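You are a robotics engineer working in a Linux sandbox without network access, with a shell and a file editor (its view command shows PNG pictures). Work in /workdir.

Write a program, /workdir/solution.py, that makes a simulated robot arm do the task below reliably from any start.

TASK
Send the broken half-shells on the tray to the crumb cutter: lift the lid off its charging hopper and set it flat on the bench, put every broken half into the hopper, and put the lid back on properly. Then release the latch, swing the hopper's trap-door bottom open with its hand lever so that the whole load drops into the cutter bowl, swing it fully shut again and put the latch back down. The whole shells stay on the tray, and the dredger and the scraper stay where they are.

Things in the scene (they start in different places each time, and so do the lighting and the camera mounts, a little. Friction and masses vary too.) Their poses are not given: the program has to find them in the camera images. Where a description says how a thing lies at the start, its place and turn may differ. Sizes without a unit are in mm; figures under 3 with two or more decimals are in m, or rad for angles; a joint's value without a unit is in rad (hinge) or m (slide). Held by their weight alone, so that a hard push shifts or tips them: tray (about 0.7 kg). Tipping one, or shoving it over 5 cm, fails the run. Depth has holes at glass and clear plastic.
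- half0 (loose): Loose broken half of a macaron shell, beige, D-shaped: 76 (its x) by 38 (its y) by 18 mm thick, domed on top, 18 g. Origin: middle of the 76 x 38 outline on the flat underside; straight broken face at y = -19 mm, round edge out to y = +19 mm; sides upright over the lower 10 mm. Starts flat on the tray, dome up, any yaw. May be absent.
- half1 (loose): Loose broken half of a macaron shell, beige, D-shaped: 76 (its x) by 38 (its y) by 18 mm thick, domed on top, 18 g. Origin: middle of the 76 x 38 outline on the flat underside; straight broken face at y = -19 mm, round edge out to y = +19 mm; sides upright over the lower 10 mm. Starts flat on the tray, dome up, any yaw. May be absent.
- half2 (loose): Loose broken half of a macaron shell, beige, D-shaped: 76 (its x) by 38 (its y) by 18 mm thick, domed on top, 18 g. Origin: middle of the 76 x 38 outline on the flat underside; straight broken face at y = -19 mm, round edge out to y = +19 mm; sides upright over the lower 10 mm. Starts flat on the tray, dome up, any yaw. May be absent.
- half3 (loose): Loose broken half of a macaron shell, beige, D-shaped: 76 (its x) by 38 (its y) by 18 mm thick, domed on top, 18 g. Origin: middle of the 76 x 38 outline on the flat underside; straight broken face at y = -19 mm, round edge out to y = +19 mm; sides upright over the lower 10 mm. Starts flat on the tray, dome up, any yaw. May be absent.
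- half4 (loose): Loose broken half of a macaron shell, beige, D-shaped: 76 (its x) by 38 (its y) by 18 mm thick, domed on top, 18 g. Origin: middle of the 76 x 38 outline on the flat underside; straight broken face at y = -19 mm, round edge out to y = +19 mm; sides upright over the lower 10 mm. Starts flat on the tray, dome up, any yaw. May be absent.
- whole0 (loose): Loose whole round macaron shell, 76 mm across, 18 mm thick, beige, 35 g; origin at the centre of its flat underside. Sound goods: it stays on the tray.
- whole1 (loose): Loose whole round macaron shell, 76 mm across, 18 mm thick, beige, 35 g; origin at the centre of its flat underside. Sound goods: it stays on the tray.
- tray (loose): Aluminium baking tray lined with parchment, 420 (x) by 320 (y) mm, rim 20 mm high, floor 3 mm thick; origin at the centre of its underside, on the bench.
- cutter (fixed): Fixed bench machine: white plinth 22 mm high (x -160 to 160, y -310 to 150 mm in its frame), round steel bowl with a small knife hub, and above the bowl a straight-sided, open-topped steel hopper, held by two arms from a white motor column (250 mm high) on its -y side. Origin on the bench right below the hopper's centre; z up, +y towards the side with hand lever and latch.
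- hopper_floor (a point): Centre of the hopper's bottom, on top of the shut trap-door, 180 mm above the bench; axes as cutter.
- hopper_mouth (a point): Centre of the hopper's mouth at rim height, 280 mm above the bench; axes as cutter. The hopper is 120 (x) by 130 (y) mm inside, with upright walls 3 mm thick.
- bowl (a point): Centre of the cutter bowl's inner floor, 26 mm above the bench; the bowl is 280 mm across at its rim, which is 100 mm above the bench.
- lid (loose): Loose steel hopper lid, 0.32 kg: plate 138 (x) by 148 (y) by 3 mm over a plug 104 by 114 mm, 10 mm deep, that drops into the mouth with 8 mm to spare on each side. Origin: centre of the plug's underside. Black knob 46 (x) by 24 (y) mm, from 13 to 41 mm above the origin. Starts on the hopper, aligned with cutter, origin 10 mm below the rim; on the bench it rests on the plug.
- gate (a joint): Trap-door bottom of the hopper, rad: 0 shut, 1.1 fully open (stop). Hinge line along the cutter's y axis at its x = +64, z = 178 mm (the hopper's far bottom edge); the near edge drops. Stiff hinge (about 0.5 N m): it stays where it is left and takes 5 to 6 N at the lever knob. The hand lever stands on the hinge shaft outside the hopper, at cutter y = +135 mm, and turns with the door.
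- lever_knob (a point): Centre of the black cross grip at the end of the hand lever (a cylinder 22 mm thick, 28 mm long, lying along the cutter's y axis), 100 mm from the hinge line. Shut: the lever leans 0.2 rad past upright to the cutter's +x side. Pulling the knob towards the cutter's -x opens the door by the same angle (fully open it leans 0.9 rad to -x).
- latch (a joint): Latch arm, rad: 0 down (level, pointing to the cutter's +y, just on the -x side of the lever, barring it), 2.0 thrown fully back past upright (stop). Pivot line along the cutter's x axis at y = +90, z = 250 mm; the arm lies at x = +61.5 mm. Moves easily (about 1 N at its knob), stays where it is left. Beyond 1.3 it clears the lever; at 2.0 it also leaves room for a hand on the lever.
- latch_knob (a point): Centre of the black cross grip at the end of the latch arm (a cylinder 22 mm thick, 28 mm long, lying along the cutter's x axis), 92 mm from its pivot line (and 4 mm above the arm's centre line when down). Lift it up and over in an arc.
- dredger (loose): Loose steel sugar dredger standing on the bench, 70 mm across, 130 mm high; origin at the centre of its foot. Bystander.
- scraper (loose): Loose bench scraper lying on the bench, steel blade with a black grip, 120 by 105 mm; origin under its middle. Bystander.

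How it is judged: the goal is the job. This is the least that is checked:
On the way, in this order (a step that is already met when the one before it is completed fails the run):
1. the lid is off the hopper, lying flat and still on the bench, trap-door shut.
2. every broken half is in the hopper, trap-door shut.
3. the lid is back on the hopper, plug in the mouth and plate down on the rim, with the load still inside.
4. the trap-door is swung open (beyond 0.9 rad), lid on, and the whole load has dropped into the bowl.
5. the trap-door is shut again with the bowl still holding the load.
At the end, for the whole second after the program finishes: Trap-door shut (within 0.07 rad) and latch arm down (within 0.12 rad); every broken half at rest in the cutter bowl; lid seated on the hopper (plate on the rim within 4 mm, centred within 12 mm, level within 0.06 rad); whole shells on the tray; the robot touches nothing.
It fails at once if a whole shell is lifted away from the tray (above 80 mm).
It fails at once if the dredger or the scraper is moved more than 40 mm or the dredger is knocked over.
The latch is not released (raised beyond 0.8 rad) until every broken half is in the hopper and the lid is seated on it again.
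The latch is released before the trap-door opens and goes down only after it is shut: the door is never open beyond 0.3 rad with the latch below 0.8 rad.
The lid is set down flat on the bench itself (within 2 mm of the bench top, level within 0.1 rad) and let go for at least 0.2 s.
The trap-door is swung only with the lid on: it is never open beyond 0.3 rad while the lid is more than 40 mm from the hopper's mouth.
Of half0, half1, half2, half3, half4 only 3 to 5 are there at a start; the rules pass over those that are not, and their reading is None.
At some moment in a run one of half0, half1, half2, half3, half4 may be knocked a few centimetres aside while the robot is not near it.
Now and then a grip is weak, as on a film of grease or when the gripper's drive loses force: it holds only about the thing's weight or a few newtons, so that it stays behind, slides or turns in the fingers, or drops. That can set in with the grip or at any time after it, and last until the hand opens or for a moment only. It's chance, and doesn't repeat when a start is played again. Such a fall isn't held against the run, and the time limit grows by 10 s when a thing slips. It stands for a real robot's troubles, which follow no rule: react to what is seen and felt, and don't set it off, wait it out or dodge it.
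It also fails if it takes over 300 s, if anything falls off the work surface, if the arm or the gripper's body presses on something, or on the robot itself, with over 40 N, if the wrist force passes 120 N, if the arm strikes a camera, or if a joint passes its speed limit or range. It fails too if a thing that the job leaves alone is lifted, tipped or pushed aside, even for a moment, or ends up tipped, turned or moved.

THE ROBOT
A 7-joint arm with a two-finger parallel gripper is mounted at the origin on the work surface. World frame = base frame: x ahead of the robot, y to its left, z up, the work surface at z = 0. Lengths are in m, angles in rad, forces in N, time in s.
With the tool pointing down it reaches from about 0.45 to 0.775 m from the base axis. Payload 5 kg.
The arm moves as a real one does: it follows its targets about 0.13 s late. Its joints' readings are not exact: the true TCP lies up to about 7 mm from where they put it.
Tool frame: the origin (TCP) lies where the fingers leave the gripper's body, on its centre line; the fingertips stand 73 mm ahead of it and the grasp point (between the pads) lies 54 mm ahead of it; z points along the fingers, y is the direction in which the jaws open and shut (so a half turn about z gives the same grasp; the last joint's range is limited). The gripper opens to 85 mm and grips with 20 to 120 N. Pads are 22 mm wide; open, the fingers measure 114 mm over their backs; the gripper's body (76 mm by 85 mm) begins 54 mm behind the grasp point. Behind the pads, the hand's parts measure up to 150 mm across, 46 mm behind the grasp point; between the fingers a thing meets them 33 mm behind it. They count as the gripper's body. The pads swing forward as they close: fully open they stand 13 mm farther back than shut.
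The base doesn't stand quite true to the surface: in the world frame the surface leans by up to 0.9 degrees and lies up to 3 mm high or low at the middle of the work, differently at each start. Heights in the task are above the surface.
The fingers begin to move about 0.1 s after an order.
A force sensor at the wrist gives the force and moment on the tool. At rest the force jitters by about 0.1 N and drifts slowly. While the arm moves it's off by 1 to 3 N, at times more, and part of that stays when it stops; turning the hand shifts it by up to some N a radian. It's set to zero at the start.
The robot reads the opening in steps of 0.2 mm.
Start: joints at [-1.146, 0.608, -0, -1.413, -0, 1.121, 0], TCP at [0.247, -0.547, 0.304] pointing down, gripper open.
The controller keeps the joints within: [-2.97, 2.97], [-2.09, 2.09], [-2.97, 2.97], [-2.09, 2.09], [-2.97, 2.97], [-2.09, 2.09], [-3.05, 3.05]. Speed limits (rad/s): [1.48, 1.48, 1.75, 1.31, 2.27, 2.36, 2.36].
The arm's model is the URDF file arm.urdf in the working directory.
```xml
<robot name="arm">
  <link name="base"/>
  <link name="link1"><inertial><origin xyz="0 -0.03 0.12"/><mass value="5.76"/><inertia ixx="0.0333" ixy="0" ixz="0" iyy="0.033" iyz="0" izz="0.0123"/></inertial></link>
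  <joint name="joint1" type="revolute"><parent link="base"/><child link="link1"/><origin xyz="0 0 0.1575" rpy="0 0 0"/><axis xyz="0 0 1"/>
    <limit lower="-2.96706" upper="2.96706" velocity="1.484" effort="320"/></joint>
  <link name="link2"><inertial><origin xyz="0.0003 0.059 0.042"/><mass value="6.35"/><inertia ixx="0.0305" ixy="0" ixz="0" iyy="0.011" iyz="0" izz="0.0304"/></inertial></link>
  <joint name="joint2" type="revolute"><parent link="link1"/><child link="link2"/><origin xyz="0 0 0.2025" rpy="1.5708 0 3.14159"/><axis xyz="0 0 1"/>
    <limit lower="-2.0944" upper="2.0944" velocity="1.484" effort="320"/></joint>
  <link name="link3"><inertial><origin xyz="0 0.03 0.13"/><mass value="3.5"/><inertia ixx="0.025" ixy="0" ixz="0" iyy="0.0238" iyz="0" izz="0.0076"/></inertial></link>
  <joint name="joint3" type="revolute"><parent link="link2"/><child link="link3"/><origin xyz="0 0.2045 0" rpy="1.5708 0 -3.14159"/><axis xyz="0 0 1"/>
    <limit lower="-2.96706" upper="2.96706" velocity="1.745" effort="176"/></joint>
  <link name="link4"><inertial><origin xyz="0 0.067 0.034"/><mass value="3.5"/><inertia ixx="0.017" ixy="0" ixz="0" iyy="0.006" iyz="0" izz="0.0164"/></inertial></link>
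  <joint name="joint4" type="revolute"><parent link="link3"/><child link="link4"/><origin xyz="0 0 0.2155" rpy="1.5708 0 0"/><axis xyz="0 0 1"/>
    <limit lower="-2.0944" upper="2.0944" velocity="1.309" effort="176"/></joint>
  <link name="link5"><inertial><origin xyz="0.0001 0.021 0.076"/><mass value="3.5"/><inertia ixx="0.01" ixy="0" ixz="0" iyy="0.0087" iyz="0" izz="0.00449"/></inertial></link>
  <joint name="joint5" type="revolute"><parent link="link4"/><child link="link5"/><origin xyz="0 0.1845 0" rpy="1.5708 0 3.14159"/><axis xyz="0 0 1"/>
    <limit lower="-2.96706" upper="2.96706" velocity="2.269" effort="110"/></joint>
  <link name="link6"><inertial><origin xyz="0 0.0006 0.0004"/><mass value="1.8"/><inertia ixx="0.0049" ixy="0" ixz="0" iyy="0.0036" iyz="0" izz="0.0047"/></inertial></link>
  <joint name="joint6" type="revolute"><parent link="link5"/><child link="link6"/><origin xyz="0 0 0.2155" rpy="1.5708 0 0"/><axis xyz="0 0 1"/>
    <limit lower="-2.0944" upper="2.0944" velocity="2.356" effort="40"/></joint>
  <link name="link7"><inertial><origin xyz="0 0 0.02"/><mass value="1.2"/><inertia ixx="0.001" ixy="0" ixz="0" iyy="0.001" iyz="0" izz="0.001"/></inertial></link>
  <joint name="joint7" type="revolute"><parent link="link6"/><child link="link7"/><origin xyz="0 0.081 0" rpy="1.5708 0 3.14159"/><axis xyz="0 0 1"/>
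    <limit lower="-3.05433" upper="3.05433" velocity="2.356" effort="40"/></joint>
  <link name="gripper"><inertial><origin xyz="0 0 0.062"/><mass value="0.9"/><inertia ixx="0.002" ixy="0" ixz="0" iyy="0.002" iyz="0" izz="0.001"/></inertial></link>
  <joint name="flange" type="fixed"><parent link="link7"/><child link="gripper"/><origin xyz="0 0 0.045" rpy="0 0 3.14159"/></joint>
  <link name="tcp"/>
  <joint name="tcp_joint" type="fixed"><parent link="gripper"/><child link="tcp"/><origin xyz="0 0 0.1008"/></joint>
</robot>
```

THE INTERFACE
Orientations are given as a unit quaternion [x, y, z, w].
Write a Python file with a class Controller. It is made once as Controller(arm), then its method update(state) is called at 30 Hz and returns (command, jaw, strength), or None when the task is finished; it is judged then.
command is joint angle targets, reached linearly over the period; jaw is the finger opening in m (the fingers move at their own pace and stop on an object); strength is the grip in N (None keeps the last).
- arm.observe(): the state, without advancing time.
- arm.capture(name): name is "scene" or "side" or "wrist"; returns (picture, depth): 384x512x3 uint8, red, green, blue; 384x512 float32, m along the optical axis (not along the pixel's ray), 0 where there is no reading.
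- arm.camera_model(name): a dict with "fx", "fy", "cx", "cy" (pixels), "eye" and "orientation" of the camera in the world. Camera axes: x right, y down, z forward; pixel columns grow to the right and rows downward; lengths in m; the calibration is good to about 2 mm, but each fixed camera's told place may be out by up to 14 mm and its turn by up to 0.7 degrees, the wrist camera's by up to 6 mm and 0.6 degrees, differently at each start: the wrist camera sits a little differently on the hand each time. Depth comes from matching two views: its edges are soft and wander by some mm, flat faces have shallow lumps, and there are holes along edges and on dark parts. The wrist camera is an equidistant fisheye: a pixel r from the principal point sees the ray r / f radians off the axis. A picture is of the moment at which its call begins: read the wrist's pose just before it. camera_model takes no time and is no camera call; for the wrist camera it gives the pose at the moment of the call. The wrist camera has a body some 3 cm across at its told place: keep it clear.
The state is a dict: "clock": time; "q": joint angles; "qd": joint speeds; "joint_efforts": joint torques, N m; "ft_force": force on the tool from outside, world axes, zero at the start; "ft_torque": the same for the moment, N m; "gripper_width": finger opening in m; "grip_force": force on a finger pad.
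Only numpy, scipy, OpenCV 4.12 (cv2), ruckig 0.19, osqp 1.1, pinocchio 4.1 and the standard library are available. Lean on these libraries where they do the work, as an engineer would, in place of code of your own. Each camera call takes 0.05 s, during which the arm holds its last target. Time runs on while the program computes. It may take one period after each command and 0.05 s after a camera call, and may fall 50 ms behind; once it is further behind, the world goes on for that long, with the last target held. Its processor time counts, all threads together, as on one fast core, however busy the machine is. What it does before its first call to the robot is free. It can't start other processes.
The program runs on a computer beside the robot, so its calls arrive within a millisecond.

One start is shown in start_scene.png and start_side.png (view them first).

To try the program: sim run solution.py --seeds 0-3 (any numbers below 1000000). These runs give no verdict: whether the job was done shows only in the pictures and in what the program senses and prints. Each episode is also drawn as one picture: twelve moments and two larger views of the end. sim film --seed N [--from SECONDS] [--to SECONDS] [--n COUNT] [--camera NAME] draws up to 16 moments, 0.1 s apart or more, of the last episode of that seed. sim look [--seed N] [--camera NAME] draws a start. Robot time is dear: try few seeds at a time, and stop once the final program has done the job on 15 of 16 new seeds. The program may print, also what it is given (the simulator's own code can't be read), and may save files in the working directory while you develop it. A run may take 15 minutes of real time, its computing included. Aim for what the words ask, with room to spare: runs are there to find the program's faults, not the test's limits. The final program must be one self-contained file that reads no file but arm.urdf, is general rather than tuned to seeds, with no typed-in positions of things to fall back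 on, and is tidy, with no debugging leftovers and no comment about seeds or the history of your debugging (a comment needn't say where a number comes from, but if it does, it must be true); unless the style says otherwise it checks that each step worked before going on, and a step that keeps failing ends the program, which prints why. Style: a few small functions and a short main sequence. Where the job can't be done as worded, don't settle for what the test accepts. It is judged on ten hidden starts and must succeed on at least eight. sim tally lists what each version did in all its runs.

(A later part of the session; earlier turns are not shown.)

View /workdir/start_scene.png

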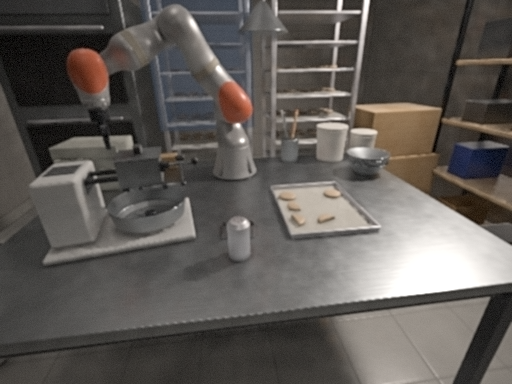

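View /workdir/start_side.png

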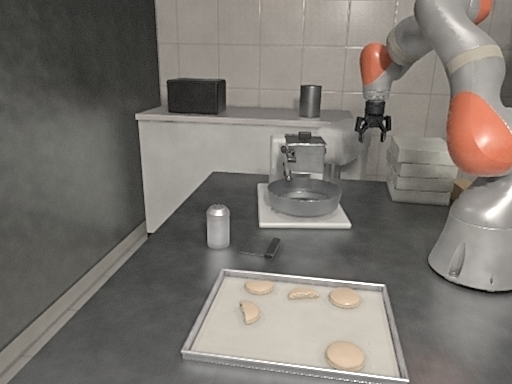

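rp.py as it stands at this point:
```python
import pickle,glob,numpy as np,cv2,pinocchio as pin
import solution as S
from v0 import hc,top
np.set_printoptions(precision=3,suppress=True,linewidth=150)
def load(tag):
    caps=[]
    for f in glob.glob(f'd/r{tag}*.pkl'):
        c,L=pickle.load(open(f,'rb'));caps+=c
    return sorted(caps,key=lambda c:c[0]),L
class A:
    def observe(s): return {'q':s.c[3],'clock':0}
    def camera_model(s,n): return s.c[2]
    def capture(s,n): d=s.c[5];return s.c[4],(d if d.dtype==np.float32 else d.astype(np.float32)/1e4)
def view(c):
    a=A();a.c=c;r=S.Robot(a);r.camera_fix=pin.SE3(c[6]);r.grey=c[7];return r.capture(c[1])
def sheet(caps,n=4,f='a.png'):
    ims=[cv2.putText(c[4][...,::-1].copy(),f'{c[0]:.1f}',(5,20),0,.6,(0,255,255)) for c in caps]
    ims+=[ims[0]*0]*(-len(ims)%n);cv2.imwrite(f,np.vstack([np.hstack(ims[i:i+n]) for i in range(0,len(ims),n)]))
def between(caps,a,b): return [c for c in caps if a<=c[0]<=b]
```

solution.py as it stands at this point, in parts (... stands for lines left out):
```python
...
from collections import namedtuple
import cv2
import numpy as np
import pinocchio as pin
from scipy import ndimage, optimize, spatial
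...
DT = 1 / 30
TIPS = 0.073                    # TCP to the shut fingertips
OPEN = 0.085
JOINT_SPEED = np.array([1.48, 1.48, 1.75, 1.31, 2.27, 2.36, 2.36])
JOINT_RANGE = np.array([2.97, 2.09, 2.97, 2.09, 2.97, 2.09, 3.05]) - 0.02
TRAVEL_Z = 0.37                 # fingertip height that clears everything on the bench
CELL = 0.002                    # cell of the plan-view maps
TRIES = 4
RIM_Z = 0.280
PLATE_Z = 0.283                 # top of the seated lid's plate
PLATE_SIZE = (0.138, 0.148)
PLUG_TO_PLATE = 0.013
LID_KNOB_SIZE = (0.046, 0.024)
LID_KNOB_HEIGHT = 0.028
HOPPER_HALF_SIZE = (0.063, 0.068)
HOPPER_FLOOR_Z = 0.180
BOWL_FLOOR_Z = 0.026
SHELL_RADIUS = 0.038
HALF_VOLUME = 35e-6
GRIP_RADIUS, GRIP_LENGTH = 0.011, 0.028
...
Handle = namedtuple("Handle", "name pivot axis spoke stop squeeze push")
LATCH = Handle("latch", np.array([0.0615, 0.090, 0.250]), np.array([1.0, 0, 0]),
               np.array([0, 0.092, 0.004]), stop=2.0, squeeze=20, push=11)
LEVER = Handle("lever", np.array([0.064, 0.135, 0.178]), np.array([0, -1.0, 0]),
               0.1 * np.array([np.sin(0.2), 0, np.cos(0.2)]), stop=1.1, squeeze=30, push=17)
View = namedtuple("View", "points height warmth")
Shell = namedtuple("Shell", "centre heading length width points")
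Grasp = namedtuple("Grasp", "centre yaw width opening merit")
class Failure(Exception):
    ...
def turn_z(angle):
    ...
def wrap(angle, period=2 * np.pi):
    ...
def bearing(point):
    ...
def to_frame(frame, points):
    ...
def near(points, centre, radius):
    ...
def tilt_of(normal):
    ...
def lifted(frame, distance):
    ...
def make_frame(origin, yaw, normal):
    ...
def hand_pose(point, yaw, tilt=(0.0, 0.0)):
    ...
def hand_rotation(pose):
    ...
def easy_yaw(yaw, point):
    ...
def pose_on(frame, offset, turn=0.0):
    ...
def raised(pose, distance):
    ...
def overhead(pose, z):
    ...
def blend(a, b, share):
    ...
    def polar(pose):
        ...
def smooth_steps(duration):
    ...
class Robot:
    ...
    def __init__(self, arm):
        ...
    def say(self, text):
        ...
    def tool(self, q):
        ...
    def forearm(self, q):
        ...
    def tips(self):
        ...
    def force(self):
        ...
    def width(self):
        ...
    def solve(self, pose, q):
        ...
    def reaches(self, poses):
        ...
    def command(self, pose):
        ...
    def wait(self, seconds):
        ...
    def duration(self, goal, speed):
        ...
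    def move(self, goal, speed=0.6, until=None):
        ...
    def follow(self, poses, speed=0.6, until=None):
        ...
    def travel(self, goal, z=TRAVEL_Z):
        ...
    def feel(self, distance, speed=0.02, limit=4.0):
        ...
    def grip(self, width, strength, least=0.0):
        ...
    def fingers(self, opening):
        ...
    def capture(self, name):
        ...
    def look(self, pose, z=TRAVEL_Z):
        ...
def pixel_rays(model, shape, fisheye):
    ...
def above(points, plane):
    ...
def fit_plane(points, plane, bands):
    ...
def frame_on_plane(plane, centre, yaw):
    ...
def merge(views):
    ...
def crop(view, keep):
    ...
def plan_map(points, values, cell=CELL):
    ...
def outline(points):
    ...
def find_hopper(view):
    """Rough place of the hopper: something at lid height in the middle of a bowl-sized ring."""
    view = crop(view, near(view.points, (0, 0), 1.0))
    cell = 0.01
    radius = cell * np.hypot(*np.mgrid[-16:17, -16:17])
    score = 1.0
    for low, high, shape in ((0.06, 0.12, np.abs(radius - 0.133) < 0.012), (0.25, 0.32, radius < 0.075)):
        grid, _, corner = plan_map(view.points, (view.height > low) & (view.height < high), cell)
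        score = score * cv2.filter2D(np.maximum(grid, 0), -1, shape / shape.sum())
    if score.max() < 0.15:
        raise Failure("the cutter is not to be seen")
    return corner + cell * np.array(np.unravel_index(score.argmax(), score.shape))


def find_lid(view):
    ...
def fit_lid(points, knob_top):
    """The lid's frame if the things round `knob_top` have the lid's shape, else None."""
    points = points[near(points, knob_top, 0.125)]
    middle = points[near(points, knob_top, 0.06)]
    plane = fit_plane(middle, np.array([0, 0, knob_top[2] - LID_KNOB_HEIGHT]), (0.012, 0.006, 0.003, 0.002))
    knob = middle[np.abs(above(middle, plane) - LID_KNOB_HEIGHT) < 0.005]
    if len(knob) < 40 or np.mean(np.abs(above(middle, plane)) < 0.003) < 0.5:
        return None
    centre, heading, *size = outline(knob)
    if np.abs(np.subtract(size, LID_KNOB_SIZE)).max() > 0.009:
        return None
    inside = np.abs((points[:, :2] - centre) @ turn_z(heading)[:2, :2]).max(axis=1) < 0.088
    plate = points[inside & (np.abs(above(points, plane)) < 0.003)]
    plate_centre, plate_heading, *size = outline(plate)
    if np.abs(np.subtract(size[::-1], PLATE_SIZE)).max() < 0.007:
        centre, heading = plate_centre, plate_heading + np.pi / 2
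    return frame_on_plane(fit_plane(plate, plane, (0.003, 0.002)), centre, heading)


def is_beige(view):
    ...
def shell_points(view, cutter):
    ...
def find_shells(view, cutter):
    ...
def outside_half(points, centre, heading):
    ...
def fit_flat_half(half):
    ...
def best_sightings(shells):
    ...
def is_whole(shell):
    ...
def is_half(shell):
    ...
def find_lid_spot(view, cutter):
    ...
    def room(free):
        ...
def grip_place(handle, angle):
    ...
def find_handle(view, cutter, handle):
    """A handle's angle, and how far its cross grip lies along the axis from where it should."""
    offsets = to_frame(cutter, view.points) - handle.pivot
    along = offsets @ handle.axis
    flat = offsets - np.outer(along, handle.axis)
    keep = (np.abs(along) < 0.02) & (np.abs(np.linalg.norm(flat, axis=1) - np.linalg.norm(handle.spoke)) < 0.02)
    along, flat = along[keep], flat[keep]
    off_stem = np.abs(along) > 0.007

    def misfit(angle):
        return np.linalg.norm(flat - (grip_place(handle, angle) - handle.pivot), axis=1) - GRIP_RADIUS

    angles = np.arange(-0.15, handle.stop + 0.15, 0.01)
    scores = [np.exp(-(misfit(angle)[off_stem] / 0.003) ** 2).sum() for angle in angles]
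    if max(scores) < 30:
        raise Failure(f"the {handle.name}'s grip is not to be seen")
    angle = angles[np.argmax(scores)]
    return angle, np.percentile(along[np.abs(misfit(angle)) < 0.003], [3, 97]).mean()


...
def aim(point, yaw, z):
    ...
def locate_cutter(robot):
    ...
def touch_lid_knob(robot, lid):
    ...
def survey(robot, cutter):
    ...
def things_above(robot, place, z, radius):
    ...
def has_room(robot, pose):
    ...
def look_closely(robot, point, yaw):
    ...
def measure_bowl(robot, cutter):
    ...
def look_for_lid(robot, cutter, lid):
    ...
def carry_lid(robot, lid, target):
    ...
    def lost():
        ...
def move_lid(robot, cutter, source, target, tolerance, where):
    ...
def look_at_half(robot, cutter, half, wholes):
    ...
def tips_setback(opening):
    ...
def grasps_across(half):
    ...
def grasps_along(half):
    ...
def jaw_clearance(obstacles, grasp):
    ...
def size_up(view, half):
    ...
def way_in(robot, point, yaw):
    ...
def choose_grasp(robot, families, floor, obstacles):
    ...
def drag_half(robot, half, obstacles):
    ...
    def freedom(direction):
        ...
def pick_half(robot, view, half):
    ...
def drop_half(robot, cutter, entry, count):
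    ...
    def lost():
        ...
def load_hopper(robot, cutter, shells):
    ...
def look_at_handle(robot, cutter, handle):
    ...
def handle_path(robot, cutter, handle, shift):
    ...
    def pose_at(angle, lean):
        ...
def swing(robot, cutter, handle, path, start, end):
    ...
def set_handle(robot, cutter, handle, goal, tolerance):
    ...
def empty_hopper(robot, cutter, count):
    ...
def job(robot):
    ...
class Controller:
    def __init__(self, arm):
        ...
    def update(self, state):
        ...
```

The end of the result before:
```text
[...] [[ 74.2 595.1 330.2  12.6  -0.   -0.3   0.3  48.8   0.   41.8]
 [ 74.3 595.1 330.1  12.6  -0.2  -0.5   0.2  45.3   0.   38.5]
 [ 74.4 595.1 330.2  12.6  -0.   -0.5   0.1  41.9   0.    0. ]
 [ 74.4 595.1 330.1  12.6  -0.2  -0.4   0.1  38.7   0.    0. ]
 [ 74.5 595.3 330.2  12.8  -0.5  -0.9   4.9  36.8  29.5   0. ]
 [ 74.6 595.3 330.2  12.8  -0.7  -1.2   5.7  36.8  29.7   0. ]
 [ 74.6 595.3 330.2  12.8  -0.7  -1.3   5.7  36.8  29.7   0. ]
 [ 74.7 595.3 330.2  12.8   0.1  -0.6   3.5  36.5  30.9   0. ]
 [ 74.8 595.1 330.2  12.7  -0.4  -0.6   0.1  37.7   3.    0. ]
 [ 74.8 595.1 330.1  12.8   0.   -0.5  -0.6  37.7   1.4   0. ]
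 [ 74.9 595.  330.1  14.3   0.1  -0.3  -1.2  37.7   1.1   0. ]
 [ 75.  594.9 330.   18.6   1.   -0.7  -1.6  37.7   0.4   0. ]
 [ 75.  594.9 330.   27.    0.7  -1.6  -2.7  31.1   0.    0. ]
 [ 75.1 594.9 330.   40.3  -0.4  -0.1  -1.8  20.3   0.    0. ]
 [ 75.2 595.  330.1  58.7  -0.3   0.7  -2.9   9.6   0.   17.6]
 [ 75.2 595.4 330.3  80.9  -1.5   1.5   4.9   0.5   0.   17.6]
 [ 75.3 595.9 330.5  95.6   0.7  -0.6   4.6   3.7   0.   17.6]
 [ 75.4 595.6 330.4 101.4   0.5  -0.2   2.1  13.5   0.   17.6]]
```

```bash
cd /workdir; cat > t3.py <<'E'
from rp import *
import re,types
src=open('solution.py').read().replace("    if score.max() < 0.15:","    LOG.append(('hop',round(float(score.max()),2)))\n    if score.max() < 0.15:").replace("    if max(scores) < 30:","    LOG.append((handle.name,int(max(scores))))\n    if max(scores) < 30:").replace("    if np.abs(np.subtract(size, LID_KNOB_SIZE))","    LOG.append(tuple(int(x) for x in np.round(np.array(size)*1000)))\n    if np.abs(np.subtract(size, LID_KNOB_SIZE))")
M=types.ModuleType('m');M.LOG=[];exec(src,M.__dict__)
for t,c,yaw in(('77917',(.363,-.399,.008),.08),('19693',(.532,-.269,.004),.05),('55863',(.459,-.382,0),.17),('28549',(.45,-.346,.005),-.15),('34451',(.49,-.417,.003),-.09),('91562',(.463,-.394,.004),.01),('44279',(.492,-.25,.004),-.12),('37625',(.547,-.226,-.002),.16),('18898',(.479,-.305,.006),-.04)):
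    caps,L=load(t);M.LOG.clear();r=M.find_hopper(S.merge([view(k) for k in caps[:2]]))
    for k in caps[2:6]: v=view(k);l=M.find_lid(S.crop(v,S.near(v.points,r,.2)))
    cut=S.make_frame(c,yaw,l.rotation[:,2]);cut.translation=np.array(c)
    for k,h in((caps[-1],M.LATCH),(caps[-2],M.LATCH),(caps[-5],M.LEVER),(caps[-6],M.LEVER)):
        try:M.find_handle(view(k),cut,h)
        except Exception as e: print(e)
    print(t,(r-c[:2]).round(3),M.LOG)
    sv=[k for k in caps if k[0]>60 and abs(k[2]['eye'][2]-.554)<.002 and abs(k[3][6]-1.57)<.02][:7]
    l=M.find_lid(S.merge([view(k) for k in sv]));print('   lid from survey',len(sv),l and l.translation)
E
python3 t3.py; sim tally; cat solution.py
```

```text
77917 [-0.014  0.003] [('hop', 0.66), (45, 23), (44, 23), (44, 23), (45, 24), ('latch', 211), ('latch', 241), ('lever', 319), ('lever', 157)]
   lid from survey 7 [ 0.643 -0.361  0.019]
19693 [-0.013  0.005] [('hop', 0.68), (44, 23), (45, 22), (44, 23), (45, 23), ('latch', 154), ('latch', 331), ('lever', 283), ('lever', 169)]
   lid from survey 7 [ 0.235 -0.392  0.019]
55863 [-0.008  0.001] [('hop', 0.61), (45, 23), (45, 24), (44, 23), (44, 24), ('latch', 148), ('latch', 225), ('lever', 221), ('lever', 153)]
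   lid from survey 7 [ 0.172 -0.42   0.009]
28549 [-0.003  0.003] [('hop', 0.71), (45, 22), (45, 23), (44, 22), (43, 23), ('latch', 195), ('latch', 305), ('lever', 274), ('lever', 180)]
   lid from survey 7 [ 0.158 -0.425  0.019]
34451 [0.002 0.008] [('hop', 0.71), (45, 23), (43, 23), (46, 23), (45, 24), ('latch', 252), ('latch', 476), ('lever', 262), ('lever', 116)]
   lid from survey 7 [ 0.199 -0.409  0.012]
91562 [-0.024  0.009] [('hop', 0.72), (46, 22), (45, 23), (45, 23), (45, 24), ('latch', 211), ('latch', 187), ('lever', 277), ('lever', 186)]
   lid from survey 7 [ 0.173 -0.422  0.017]
44279 [-0.004 -0.007] [('hop', 0.69), (45, 24), (45, 24), (46, 23), (44, 23), ('latch', 191), ('latch', 270), ('lever', 294), ('lever', 176)]
   lid from survey 7 [ 0.187 -0.416  0.015]
37625 [-0.018 -0.002] [('hop', 0.74), (45, 23), (44, 23), (45, 23), (44, 23), ('latch', 169), ('latch', 288), ('lever', 230), ('lever', 162)]
   lid from survey 7 [ 0.267 -0.367  0.006]
18898 [-0.005  0.001] [('hop', 0.76), (44, 23), (45, 24), (45, 23), (46, 24), ('latch', 176), ('latch', 132), ('lever', 255), ('lever', 125)]
   lid from survey 7 [ 0.18  -0.415  0.014]
version 1, probe0.py: 6 runs, on seeds 0-5; peak wrist force 0 N, highest fall 0 mm, largest shift of a thing to be left alone 0 mm
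version 2, probe1.py: 3 runs, on seeds 2-4; peak wrist force 3 N, highest fall 0 mm, largest shift of a thing to be left alone 0 mm
version 3, dev.py: 1 runs, on seeds 2; peak wrist force 53 N, highest fall 64 mm, largest shift of a thing to be left alone 0 mm
version 4, dev.py: 4 runs, on seeds 3-6; peak wrist force 26 N, highest fall 90 mm, largest shift of a thing to be left alone 0 mm
version 5, dev.py: 4 runs, on seeds 7-10; peak wrist force 28 N, highest fall 87 mm, largest shift of a thing to be left alone 0 mm
version 6, devC.py: 1 runs, on seeds 13; peak wrist force 26 N, highest fall 215 mm, largest shift of a thing to be left alone 0 mm
version 7, devA.py: 1 runs, on seeds 11; peak wrist force 22 N, highest fall 66 mm, largest shift of a thing to be left alone 0 mm
version 8, devB.py: 1 runs, on seeds 12; peak wrist force 19 N, highest fall 296 mm, largest shift of a thing to be left alone 0 mm
version 9, dev.py: 1 runs, on seeds 9; peak wrist force 21 N, highest fall 58 mm, largest shift of a thing to be left alone 0 mm
version 10, dev.py: 2 runs, on seeds 14-15; peak wrist force 25 N, highest fall 87 mm, largest shift of a thing to be left alone 0 mm
version 11, devD.py: 1 runs, on seeds 16; peak wrist force 28 N, highest fall 241 mm, largest shift of a thing to be left alone 0 mm
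version 12, devB.py: 1 runs, on seeds 12; peak wrist force 22 N, highest fall 284 mm, largest shift of a thing to be left alone 0 mm
The program as it stands hasn't run.
"""Send the broken half-shells on the tray through the hopper to the crumb cutter.

Steps are generators that yield once per control period; `job` is the main sequence.
A hand pose is [x, y, z, yaw, tilt_x, tilt_y]: the place of the shut fingertips, the
heading of the camera side of the hand, and a rotation vector that leans it off vertical.
"""
from collections import namedtuple

import cv2
import numpy as np
import pinocchio as pin
from scipy import ndimage, optimize, spatial

cv2.setNumThreads(1)

DT = 1 / 30
TIPS = 0.073                    # TCP to the shut fingertips
OPEN = 0.085
JOINT_SPEED = np.array([1.48, 1.48, 1.75, 1.31, 2.27, 2.36, 2.36])
JOINT_RANGE = np.array([2.97, 2.09, 2.97, 2.09, 2.97, 2.09, 3.05]) - 0.02
TRAVEL_Z = 0.37                 # fingertip height that clears everything on the bench
CELL = 0.002                    # cell of the plan-view maps
TRIES = 4

RIM_Z = 0.280
PLATE_Z = 0.283                 # top of the seated lid's plate
PLATE_SIZE = (0.138, 0.148)
PLUG_TO_PLATE = 0.013
LID_KNOB_SIZE = (0.046, 0.024)
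LID_KNOB_HEIGHT = 0.028
HOPPER_HALF_SIZE = (0.063, 0.068)
HOPPER_FLOOR_Z = 0.180
BOWL_FLOOR_Z = 0.026
SHELL_RADIUS = 0.038
HALF_VOLUME = 35e-6
GRIP_RADIUS, GRIP_LENGTH = 0.011, 0.028

# A handle's cross grip lies at pivot + exp(angle * axis) * spoke, in the cutter's frame.
# `squeeze` is the grip on it, `push` the force along its arc that means it has met a stop.
Handle = namedtuple("Handle", "name pivot axis spoke stop squeeze push")
LATCH = Handle("latch", np.array([0.0615, 0.090, 0.250]), np.array([1.0, 0, 0]),
               np.array([0, 0.092, 0.004]), stop=2.0, squeeze=20, push=11)
LEVER = Handle("lever", np.array([0.064, 0.135, 0.178]), np.array([0, -1.0, 0]),
               0.1 * np.array([np.sin(0.2), 0, np.cos(0.2)]), stop=1.1, squeeze=30, push=17)

View = namedtuple("View", "points height warmth")
Shell = namedtuple("Shell", "centre heading length width points")
Grasp = namedtuple("Grasp", "centre yaw width opening merit")


class Failure(Exception):
    """A step that cannot be completed."""


# ---------------------------------------------------------------- geometry

def turn_z(angle):
    return pin.exp3(np.array([0.0, 0.0, angle]))


def wrap(angle, period=2 * np.pi):
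    return (angle + period / 2) % period - period / 2


def bearing(point):
    return np.arctan2(point[1], point[0])


def to_frame(frame, points):
    return (points - frame.translation) @ frame.rotation


def near(points, centre, radius):
    return np.hypot(points[:, 0] - centre[0], points[:, 1] - centre[1]) < radius


def tilt_of(normal):
    """The small rotation vector (x, y) that takes the vertical to `normal`."""
    return np.array([-normal[1], normal[0]])


def lifted(frame, distance):
    return frame * pin.SE3(np.eye(3), np.array([0, 0, distance]))


def make_frame(origin, yaw, normal):
    return pin.SE3(pin.exp3(np.r_[tilt_of(normal), 0]) @ turn_z(yaw), np.array(origin))


def hand_pose(point, yaw, tilt=(0.0, 0.0)):
    return np.r_[point, yaw, tilt]


def hand_rotation(pose):
    return pin.exp3(np.r_[pose[4:], 0]) @ turn_z(pose[3]) @ np.diag([1.0, -1, -1])


def easy_yaw(yaw, point):
    """Of the two yaws that give the same grasp, the one nearer the wrist's mid-range."""
    return bearing(point) + wrap(yaw - bearing(point), np.pi)


def pose_on(frame, offset, turn=0.0):
    """Hand pose square to a frame, with the fingertips at `offset` in it."""
    point = frame.act(np.array(offset, float))
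    yaw = easy_yaw(bearing(frame.rotation[:, 0]) + turn, frame.translation)
    return hand_pose(point, yaw, tilt_of(frame.rotation[:, 2]))


def raised(pose, distance):
    """The pose drawn back along the fingers."""
    return np.r_[pose[:3] - distance * hand_rotation(pose)[:, 2], pose[3:]]


def overhead(pose, z):
    """Upright pose at height z, above `pose` or as near to that as the arm reaches."""
    rise = z - 0.060                               # wrist centre over the shoulder
    radius = np.hypot(*pose[:2])
    reach = np.clip(radius, np.sqrt(max(0.425 ** 2 - rise ** 2, 0.1)), np.sqrt(0.80 ** 2 - rise ** 2))
    return hand_pose(np.r_[pose[:2] * reach / radius, z], pose[3])


def blend(a, b, share):
    """Pose between a and b, on a path that curves round the base."""
    def polar(pose):
        return np.r_[np.hypot(*pose[:2]), bearing(pose), pose[2:]]
    p = polar(a) + share * (polar(b) - polar(a))
    return np.r_[p[0] * np.cos(p[1]), p[0] * np.sin(p[1]), p[2:]]


def smooth_steps(duration):
    """Minimum-jerk progress from 0 to 1, one value per period."""
    t = np.linspace(0, 1, int(np.ceil(duration / DT)) + 1)[1:]
    return t ** 3 * (10 - 15 * t + 6 * t * t)


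# ---------------------------------------------------------------- robot

class Robot:
    """Kinematics, motion and cameras."""

    def __init__(self, arm):
        self.model = pin.buildModelFromUrdf("arm.urdf")
        self.data = self.model.createData()
        self.tcp = self.model.getFrameId("tcp")
        self.arm = arm
        self.state = arm.observe()
        self.q = np.array(self.state["q"])
        self.pose = hand_pose(self.tips(), self.q[0] - self.q[6])
        self.jaw, self.strength = OPEN, 40
        self.camera_fix = pin.SE3.Identity()       # wrist camera's error, in the tool frame
        self.grey = 0.0                            # warmth of bare steel in this light
        self.bench = None                          # the latest survey
        self.rays = {}

    def say(self, text):
        print(f"{self.state['clock']:6.1f} s  {text}")

    def tool(self, q):
        pin.framesForwardKinematics(self.model, self.data, q)
        return self.data.oMf[self.tcp].copy()

    def forearm(self, q):
        """The elbow's and the wrist's centres."""
        pin.forwardKinematics(self.model, self.data, q)
        return self.data.oMi[4].translation.copy(), self.data.oMi[6].translation.copy()

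    def tips(self):
        return self.tool(np.array(self.state["q"])).act(np.array([0, 0, TIPS]))

    def force(self):
        return np.array(self.state["ft_force"])

    def width(self):
        return self.state["gripper_width"]

    def solve(self, pose, q):
        """Joint angles for a pose, searched from q with the elbow kept up; None if out of reach."""
        rotation = hand_rotation(pose)
        target = pose[:3] - TIPS * rotation[:, 2]
        q, free = q.copy(), [0, 1, 3, 4, 5, 6]
        q[6] = np.clip(bearing(pose) - pose[3], -3, 3)
        for _ in range(40):
            tool = self.tool(q)
            error = np.r_[target - tool.translation, pin.log3(rotation @ tool.rotation.T)]
            if error @ error < 1e-11:
                return q if np.all(np.abs(q) < JOINT_RANGE) else None
            jac = pin.computeFrameJacobian(self.model, self.data, q, self.tcp, pin.LOCAL_WORLD_ALIGNED)[:, free]
            q[free] += np.clip(np.linalg.solve(jac.T @ jac + 1e-6 * np.eye(6), jac.T @ error), -0.3, 0.3)
        return None

    def reaches(self, poses):
        return all(self.solve(pose, self.q) is not None for pose in poses)

    def command(self, pose):
        q = self.solve(pose, self.q)
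        if q is None:
            raise Failure(f"the arm cannot reach {pose[:3].round(3)}")
        step = 0.85 * JOINT_SPEED * DT
        self.q, self.pose = np.clip(q, self.q - step, self.q + step), pose

    def wait(self, seconds):
        for _ in range(round(seconds / DT)):
            yield

    def duration(self, goal, speed):
        """Time for a move that keeps to the fingertip speed and well within the joints' limits."""
        path = [self.solve(blend(self.pose, goal, s), self.q) for s in np.linspace(0, 1, 7)]
        if any(q is None for q in path):
            raise Failure(f"the arm cannot get to {goal[:3].round(3)}")
        joint_time = (6 * np.abs(np.diff(path, axis=0)) / (0.7 * JOINT_SPEED)).max()
        distance = np.linalg.norm(goal[:3] - self.pose[:3])
        return max(1.875 * max(joint_time, distance / speed), np.sqrt(5.8 * distance / 2.0), 0.3)

    def move(self, goal, speed=0.6, until=None):
        """Move to a pose; returns True if `until` cut the move short."""
        start = self.pose
        for share in smooth_steps(self.duration(goal, speed)):
            if until and until():
                return True
            if np.linalg.norm(self.force()) > 60:
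                raise Failure("the hand ran into something")
            self.command(blend(start, goal, share))
            yield
        return False

    def follow(self, poses, speed=0.6, until=None):
        """Move to each pose in turn; returns True if `until` cut the way short."""
        for pose in poses:
            if (yield from self.move(pose, speed, until)):
                return True
        return False

    def travel(self, goal, z=TRAVEL_Z):
        """Go up to height z, across, and down to a pose."""
        if self.pose[2] < z - 0.02:
            yield from self.move(overhead(self.pose, z))
        if goal[2] < z - 0.02:
            yield from self.move(overhead(goal, z))
        yield from self.move(goal)

    def feel(self, distance, speed=0.02, limit=4.0):
        """Advance along the fingers; on contact, ease off and return the fingertips' place."""
        yield from self.wait(0.25)
        start, rest, along = self.pose, self.force(), hand_rotation(self.pose)[:, 2]
        steps = np.r_[np.arange(0, distance, speed * DT), np.full(6, distance)]
        for depth in steps:
            if (rest - self.force()) @ along > limit:
                contact = self.tips()
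                self.command(raised(np.r_[contact, start[3:]], 0.1 * speed))
                return contact
            self.command(raised(start, -depth))
            yield
        return None

    def grip(self, width, strength, least=0.0):
        """Close gently on a thing of about this width, to no less than `least`."""
        self.strength = strength
        for opening in np.arange(self.width(), width - 0.005, -0.05 * DT):
            self.jaw = opening
            yield
        yield from self.fingers(least)

    def fingers(self, opening):
        """Move the fingers and wait until they stand still."""
        self.jaw = opening
        yield from self.wait(0.25)
        for _ in range(15):
            before = self.width()
            yield from self.wait(0.1)
            if abs(self.width() - before) < 0.0005:
                break

    def capture(self, name):
        """A camera's readings as world points with their heights over the bench and colour warmth."""
        model = self.arm.camera_model(name)
        tool = self.tool(np.array(self.arm.observe()["q"]))
        picture, depth = self.arm.capture(name)
        camera = pin.XYZQUATToSE3(np.r_[model["eye"], model["orientation"]])
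        if name not in self.rays:
            self.rays[name] = pixel_rays(model, depth.shape, fisheye=name == "wrist")
        depth = cv2.medianBlur(depth, 3)
        good = depth > 0
        if name == "wrist":
            camera = tool * self.camera_fix * tool.inverse() * camera
            own_hand = cv2.dilate((good & (depth < 0.165)).astype(np.uint8), np.ones((11, 11)))
            jump = cv2.morphologyEx(depth, cv2.MORPH_GRADIENT, np.ones((3, 3)))
            good &= (own_hand == 0) & (jump < 0.05 * depth)
        points = (self.rays[name][good] * depth[good, None]) @ camera.rotation.T + camera.translation
        red, _, blue = cv2.blur(picture, (3, 3))[good].astype(np.float32).T
        bench = fit_plane(points[::13], np.zeros(3), (0.03, 0.015, 0.006, 0.003, 0.002))
        return View(points, above(points, bench), (red - blue) / (red + blue + 20) - self.grey)

    def look(self, pose, z=TRAVEL_Z):
        """The wrist camera's view from a pose, with the fingers out of its way."""
< truncated lines 327-713 >
...       yield from robot.feel(0.013, speed=0.006)
    yield from robot.fingers(opening)
    yield from robot.move(raised(robot.pose, 0.045))


def move_lid(robot, cutter, source, target, tolerance, where):
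    """Move the lid until it is seen lying level at `target`; returns its frame there."""
    lid = yield from look_for_lid(robot, cutter, source)
    for _ in range(TRIES):
        yield from carry_lid(robot, lid, target)
        below_hand = np.r_[robot.pose[:2], min(robot.pose[2] - 0.05, PLATE_Z)]
        lid = yield from look_for_lid(robot, cutter, pin.SE3(target.rotation, below_hand))
        error = target.inverse() * lid
        shift, tilt = error.translation, np.linalg.norm(error.rotation[:2, 2])
        robot.say(f"lid {where}: off by {(1000 * shift).round(1)} mm, tilted {tilt:.3f} rad")
        if np.abs(shift[:2]).max() < tolerance[0] and abs(shift[2]) < tolerance[1] and tilt < 0.03:
            return lid
    raise Failure(f"the lid would not lie flat {where}")


# ---------------------------------------------------------------- halves

def look_at_half(robot, cutter, half, wholes):
    """A close view and sighting of a half, following it if it has moved; None if there is none."""
    for _ in range(3):
        place = np.r_[half.centre, np.median(half.points[:, 2])]
        view = yield from look_closely(robot, place, half.heading)
        shells = best_sightings(wholes + find_shells(crop(view, near(view.points, place, 0.15)), cutter))
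        half = min(filter(is_half, shells), key=lambda s: np.linalg.norm(s.centre - place[:2]), default=None)
        moved = np.inf if half is None else np.linalg.norm(half.centre - place[:2])
        if moved < 0.015:
            return view, half
        robot.say(f"the half seen at {place[:2].round(3)} is no longer there")
        if moved > 0.09:
            break
    return None


def tips_setback(opening):
    """How much farther back the fingertips stand at this opening than when shut."""
    return 0.0572 - np.sqrt(0.0575 ** 2 - (opening / 2 - 0.0055) ** 2)


def grasps_across(half):
    along = turn_z(half.heading)[:2, 0]
    for shift in np.arange(-0.015, 0.016, 0.003):
        for spare in (0.020, 0.014, 0.009):
            yield Grasp(half.centre + shift * along, half.heading, half.width, half.width + spare,
                        merit=0.1 * (spare - abs(shift)))


def grasps_along(half):
    """Grasps on a flat half from one corner to the round edge opposite it."""
    axes = turn_z(half.heading)[:2, :2]
    for skew in np.radians(np.arange(-15, 16, 5)):
        side = 1 if skew >= 0 else -1
        corner = SHELL_RADIUS * np.array([-side * np.cos(skew), abs(np.sin(skew))])
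        width = SHELL_RADIUS + abs(corner[0])
        for shift in np.arange(corner[1] - 0.002, 0.018, 0.002):
            middle = turn_z(skew)[:2, :2] @ [(corner[0] + side * SHELL_RADIUS) / 2, shift] - (0, SHELL_RADIUS / 2)
            yield Grasp(half.centre + axes @ middle, half.heading + skew + np.pi / 2, width, min(width + 0.012, OPEN),
                        merit=-0.004 * abs(skew) - 0.05 * abs(shift - 0.008))


def jaw_clearance(obstacles, grasp):
    """Plan-view distance from the obstacles to the strip that the fingers stand in and close over."""
    local = (obstacles - grasp.centre) @ turn_z(grasp.yaw)[:2, :2]
    distance = (np.abs(local) - (0.011, grasp.opening / 2 + 0.010)).max(axis=1)
    return np.partition(distance, 4)[4] if len(distance) > 4 else np.inf


def size_up(view, half):
    """A half's best outline, its possible grasps, the height it lies at and what stands round it."""
    points = view.points[near(view.points, half.centre, 0.11)]
    floor = np.percentile(points[near(points, half.centre, 0.045), 2], 20)
    floor = max(floor, np.percentile(half.points[:, 2], 95) - 0.024)
    points = points[points[:, 2] > floor + 0.009, :2]
    flat = fit_flat_half(half)
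    if flat is not None:
        obstacles = points[outside_half(points, flat.centre, flat.heading) > 0.003]
        return flat, [grasps_across(flat), grasps_along(flat)], floor, obstacles
    local = np.abs((points - half.centre) @ turn_z(half.heading)[:2, :2])
    obstacles = points[(local - (half.length / 2, half.width / 2)).max(axis=1) > 0.003]
    return half, [grasps_across(half)], floor, obstacles


def way_in(robot, point, yaw):
    """The most upright hand pose at a point that has room, and where to start from at the present height."""
    leans = [(cross, lean) for cross in (0, -0.15, 0.15) for lean in 0.15 * np.arange(-4, 5)]
    yaw = easy_yaw(yaw, point)
    for cross, lean in sorted(leans, key=lambda pair: 3 * abs(pair[0]) + abs(pair[1])):
        corner_drop = np.array([0, 0, 0.025 * abs(cross) + 0.011 * abs(lean)])
        pose = hand_pose(point + corner_drop, yaw, turn_z(yaw)[:2, :2] @ (cross, lean))
        entry = raised(pose, (pose[2] - robot.pose[2]) / hand_rotation(pose)[2, 2])
        if has_room(robot, pose) and robot.reaches([entry]):
            return pose, entry
    return None


def choose_grasp(robot, families, floor, obstacles):
    """The best grasp with nothing else between or under the fingers, and the way in to it; or None."""
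    for grasps in families:
        rated = [(min(jaw_clearance(obstacles, grasp), 0.007), grasp) for grasp in grasps]
        clearance, grasp = max(rated, key=lambda pair: pair[0] + pair[1].merit)
        if clearance > 0.002:
            way = way_in(robot, np.r_[grasp.centre, floor + 0.003 - tips_setback(grasp.width - 0.002)], grasp.yaw)
            if way is not None:
                return grasp, *way
    return None


def drag_half(robot, half, obstacles):
    """Press the shut fingertips lightly on a hemmed-in half and slide it into the open."""
    tree = spatial.cKDTree(obstacles)
    own = half.points[::10]

    def freedom(direction):
        return sum(np.percentile(tree.query(own[:, :2] + step * direction)[0], 2) for step in (0.01, 0.02, 0.03))

    direction = max((turn_z(angle)[:2, 0] for angle in np.radians(np.arange(0, 360, 15))), key=freedom)
    top = np.r_[own[:, :2].mean(axis=0), np.percentile(own[:, 2], 80)]
    way = way_in(robot, top, half.heading + np.pi / 2)
    if way is None:
        return
    pose, entry = way
    robot.jaw = 0.0
    yield from robot.follow([entry, raised(pose, 0.007)])
    yield from robot.wait(0.3)
    rest = robot.force()
    if (yield from robot.feel(0.014, speed=0.006, limit=3)) is not None:
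        for tick in range(90):
            force = robot.force() - rest
            if np.linalg.norm(force) > 20:
                break
            velocity = np.r_[0.015 * direction * (tick > 30), 0.0002 * (force[2] - 4)]
            robot.command(robot.pose + np.r_[velocity * DT, 0, 0, 0])
            yield
    yield from robot.follow([raised(robot.pose, 0.03), entry])


def pick_half(robot, view, half):
    """Grip a half and return the pose to draw back to; failing that, make room round it and return None."""
    half, families, floor, obstacles = size_up(view, half)
    choice = choose_grasp(robot, families, floor, obstacles)
    if choice is not None:
        grasp, pose, entry = choice
        lengthwise = grasp.width > 0.06
        least, most = (grasp.width - 0.010, 2 * SHELL_RADIUS) if lengthwise else (0.010, SHELL_RADIUS)
        robot.jaw = grasp.opening
        yield from robot.follow([entry, raised(pose, 0.022)])
        yield from robot.feel(0.022)
        yield from robot.grip(grasp.width, 30, least)
        robot.say(f"half at {half.centre.round(3)}: gripped {'along' if lengthwise else 'across'} it "
                  f"at {1000 * robot.width():.1f} mm")
        if least + 0.002 < robot.width() < most + 0.0005:
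            robot.jaw = 0.0
            return entry
        yield from robot.fingers(grasp.opening)
        yield from robot.move(entry)
    robot.say(f"no good grip on the half at {half.centre.round(3)}")
    if len(obstacles) > 0:
        yield from drag_half(robot, half, obstacles)
    return None


def drop_half(robot, cutter, entry, count):
    """Carry the held half into the hopper's mouth, on alternate sides; returns whether it got there."""
    def lost():
        return robot.width() < 0.010

    z = RIM_Z + 0.06
    side = np.clip(0.039 - robot.width() / 2, 0, 0.02) * (-1) ** count
    release = pose_on(cutter, (0.008 * (-1) ** (count // 2), side, RIM_Z - 0.01))
    yield from robot.move(entry)
    if not (yield from robot.follow([overhead(entry, z), overhead(release, z), raised(release, 0.018)], until=lost)):
        yield from robot.feel(0.018, speed=0.025)
    arrived = not lost()
    if not arrived:
        robot.say("the half slipped out of the fingers")
    yield from robot.fingers(min(robot.width() + 0.008, OPEN))
    yield from robot.move(overhead(robot.pose, TRAVEL_Z))
    return arrived


def load_hopper(robot, cutter, shells):
    """Move halves to the hopper until none is to be found outside it; returns how many went in."""
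    count, all_arrived = 0, True
    for _ in range(TRIES + 1):
        wholes, halves = list(filter(is_whole, shells)), list(filter(is_half, shells))
        robot.say(f"{count} halves put in the hopper; {len(halves)} halves and {len(wholes)} whole shells outside it")
        found = False
        for half in halves:
            sighting = yield from look_at_half(robot, cutter, half, wholes)
            found = found or sighting is not None
            if sighting and (entry := (yield from pick_half(robot, *sighting))) is not None:
                arrived = yield from drop_half(robot, cutter, entry, count)
                count, all_arrived = count + arrived, all_arrived and arrived
        if not found:
            break
        shells = yield from survey(robot, cutter)
    else:
        raise Failure("a half could not be brought to the hopper")
    if not all_arrived and (yield from measure_bowl(robot, cutter)) > 0.5:
        raise Failure("a half has fallen into the bowl, where the hand cannot get it")
    if count == 0:
        raise Failure("no broken half was found")
    return count


# ---------------------------------------------------------------- latch and lever

def look_at_handle(robot, cutter, handle):
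    middle = pose_on(cutter, grip_place(handle, handle.stop / 2), turn=bearing(handle.axis) - np.pi / 2)
    view = yield from robot.look(aim(middle, middle[3], TRAVEL_Z + 0.04))
    return find_handle(view, cutter, handle)


def handle_path(robot, cutter, handle, shift):
    """Hand pose by handle angle: pads on the grip's end faces, leaning as little as reach allows."""
    def pose_at(angle, lean):
        pose = pose_on(cutter, grip_place(handle, angle) + shift * handle.axis, turn=bearing(handle.axis) - np.pi / 2)
        pose[4:] += lean * (cutter.rotation @ handle.axis)[:2]
        return raised(pose, -0.013)

    for lean in sorted(np.arange(-0.5, 0.51, 0.1), key=abs):
        if robot.reaches(pose_at(angle, lean) for angle in np.linspace(-0.15, handle.stop + 0.15, 8)):
            return lambda angle: pose_at(angle, lean)
    raise Failure(f"the {handle.name} is out of reach")


def swing(robot, cutter, handle, path, start, end):
    """Grip, follow the arc while yielding to forces across it, and creep on until the stop is felt."""
    rest, give, sense = robot.force(), np.zeros(3), np.sign(end - start)
    yield from robot.grip(GRIP_LENGTH, handle.squeeze)
    short = end - 0.02 * sense
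    sweep = start + (short - start) * smooth_steps(1.0 + 1.7 * abs(short - start))
    for angle in np.r_[sweep, short + sense * np.arange(0, 0.13, 0.06 * DT)]:
        tangent = cutter.rotation @ np.cross(handle.axis, grip_place(handle, angle) - handle.pivot)
        tangent *= sense / np.linalg.norm(tangent)
        force = robot.force() - rest
        if robot.width() < GRIP_LENGTH - 0.005:
            robot.say(f"the {handle.name} slipped out of the fingers")
            break
        if -force @ tangent > handle.push * (1 if abs(angle - end) < 0.15 else 2):
            break
        give += 0.00015 * (force - (force @ tangent) * tangent) * DT
        robot.command(path(angle) + np.r_[give, 0, 0, 0])
        yield
    robot.command(np.r_[robot.tips(), robot.pose[3:]])


def set_handle(robot, cutter, handle, goal, tolerance):
    """Swing the latch or the lever until it is seen at the goal angle; returns the angle it began at."""
    first, shift = yield from look_at_handle(robot, cutter, handle)
    angle, opening = first, GRIP_LENGTH + 0.018
    for _ in range(TRIES):
        path = handle_path(robot, cutter, handle, shift)
        robot.jaw = opening
        yield from robot.travel(raised(path(angle), 0.028))
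        if (yield from robot.feel(0.028)) is None:
            yield from swing(robot, cutter, handle, path, angle, goal)
        yield from robot.fingers(opening)
        yield from robot.move(raised(robot.pose, 0.04))
        angle, shift = yield from look_at_handle(robot, cutter, handle)
        robot.say(f"{handle.name} at {angle:.2f} rad, wanted at {goal:.2f}")
        if abs(angle - goal) < tolerance:
            return first
    raise Failure(f"the {handle.name} would not go to {goal:.2f} rad")


def empty_hopper(robot, cutter, count):
    """Open and shut the trap-door, again if need be; returns whether the load is seen in the bowl."""
    for _ in range(2):
        shut = yield from set_handle(robot, cutter, LEVER, LEVER.stop, 0.10)
        yield from set_handle(robot, cutter, LEVER, shut, 0.035)
        amount = yield from measure_bowl(robot, cutter)
        robot.say(f"about {amount:.1f} halves' worth in the bowl, of {count}")
        if amount > 0.7 * count:
            return True
    return False


# ---------------------------------------------------------------- the job

def job(robot):
    cutter = yield from locate_cutter(robot)
    shells = yield from survey(robot, cutter)
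    seat, spot = lifted(cutter, PLATE_Z), find_lid_spot(robot.bench, cutter)

    lid = yield from move_lid(robot, cutter, seat, spot, (0.03, 0.005), "on the bench")
    count = yield from load_hopper(robot, cutter, shells)
    yield from move_lid(robot, cutter, lid, seat, (0.007, 0.0025), "on the hopper")

    down = yield from set_handle(robot, cutter, LATCH, LATCH.stop, 0.12)
    emptied = yield from empty_hopper(robot, cutter, count)
    yield from set_handle(robot, cutter, LATCH, down, 0.06)
    if not emptied:
        raise Failure("too little of the load is to be seen in the bowl")
    robot.say("done")


class Controller:
    def __init__(self, arm):
        self.robot = Robot(arm)
        self.steps = job(self.robot)

    def update(self, state):
        robot = self.robot
        robot.state = state
        try:
            next(self.steps)
        except StopIteration:
            return None
        except Failure as failure:
            robot.say(f"giving up: {failure}")
            return None
        return robot.q, robot.jaw, robot.strength
```

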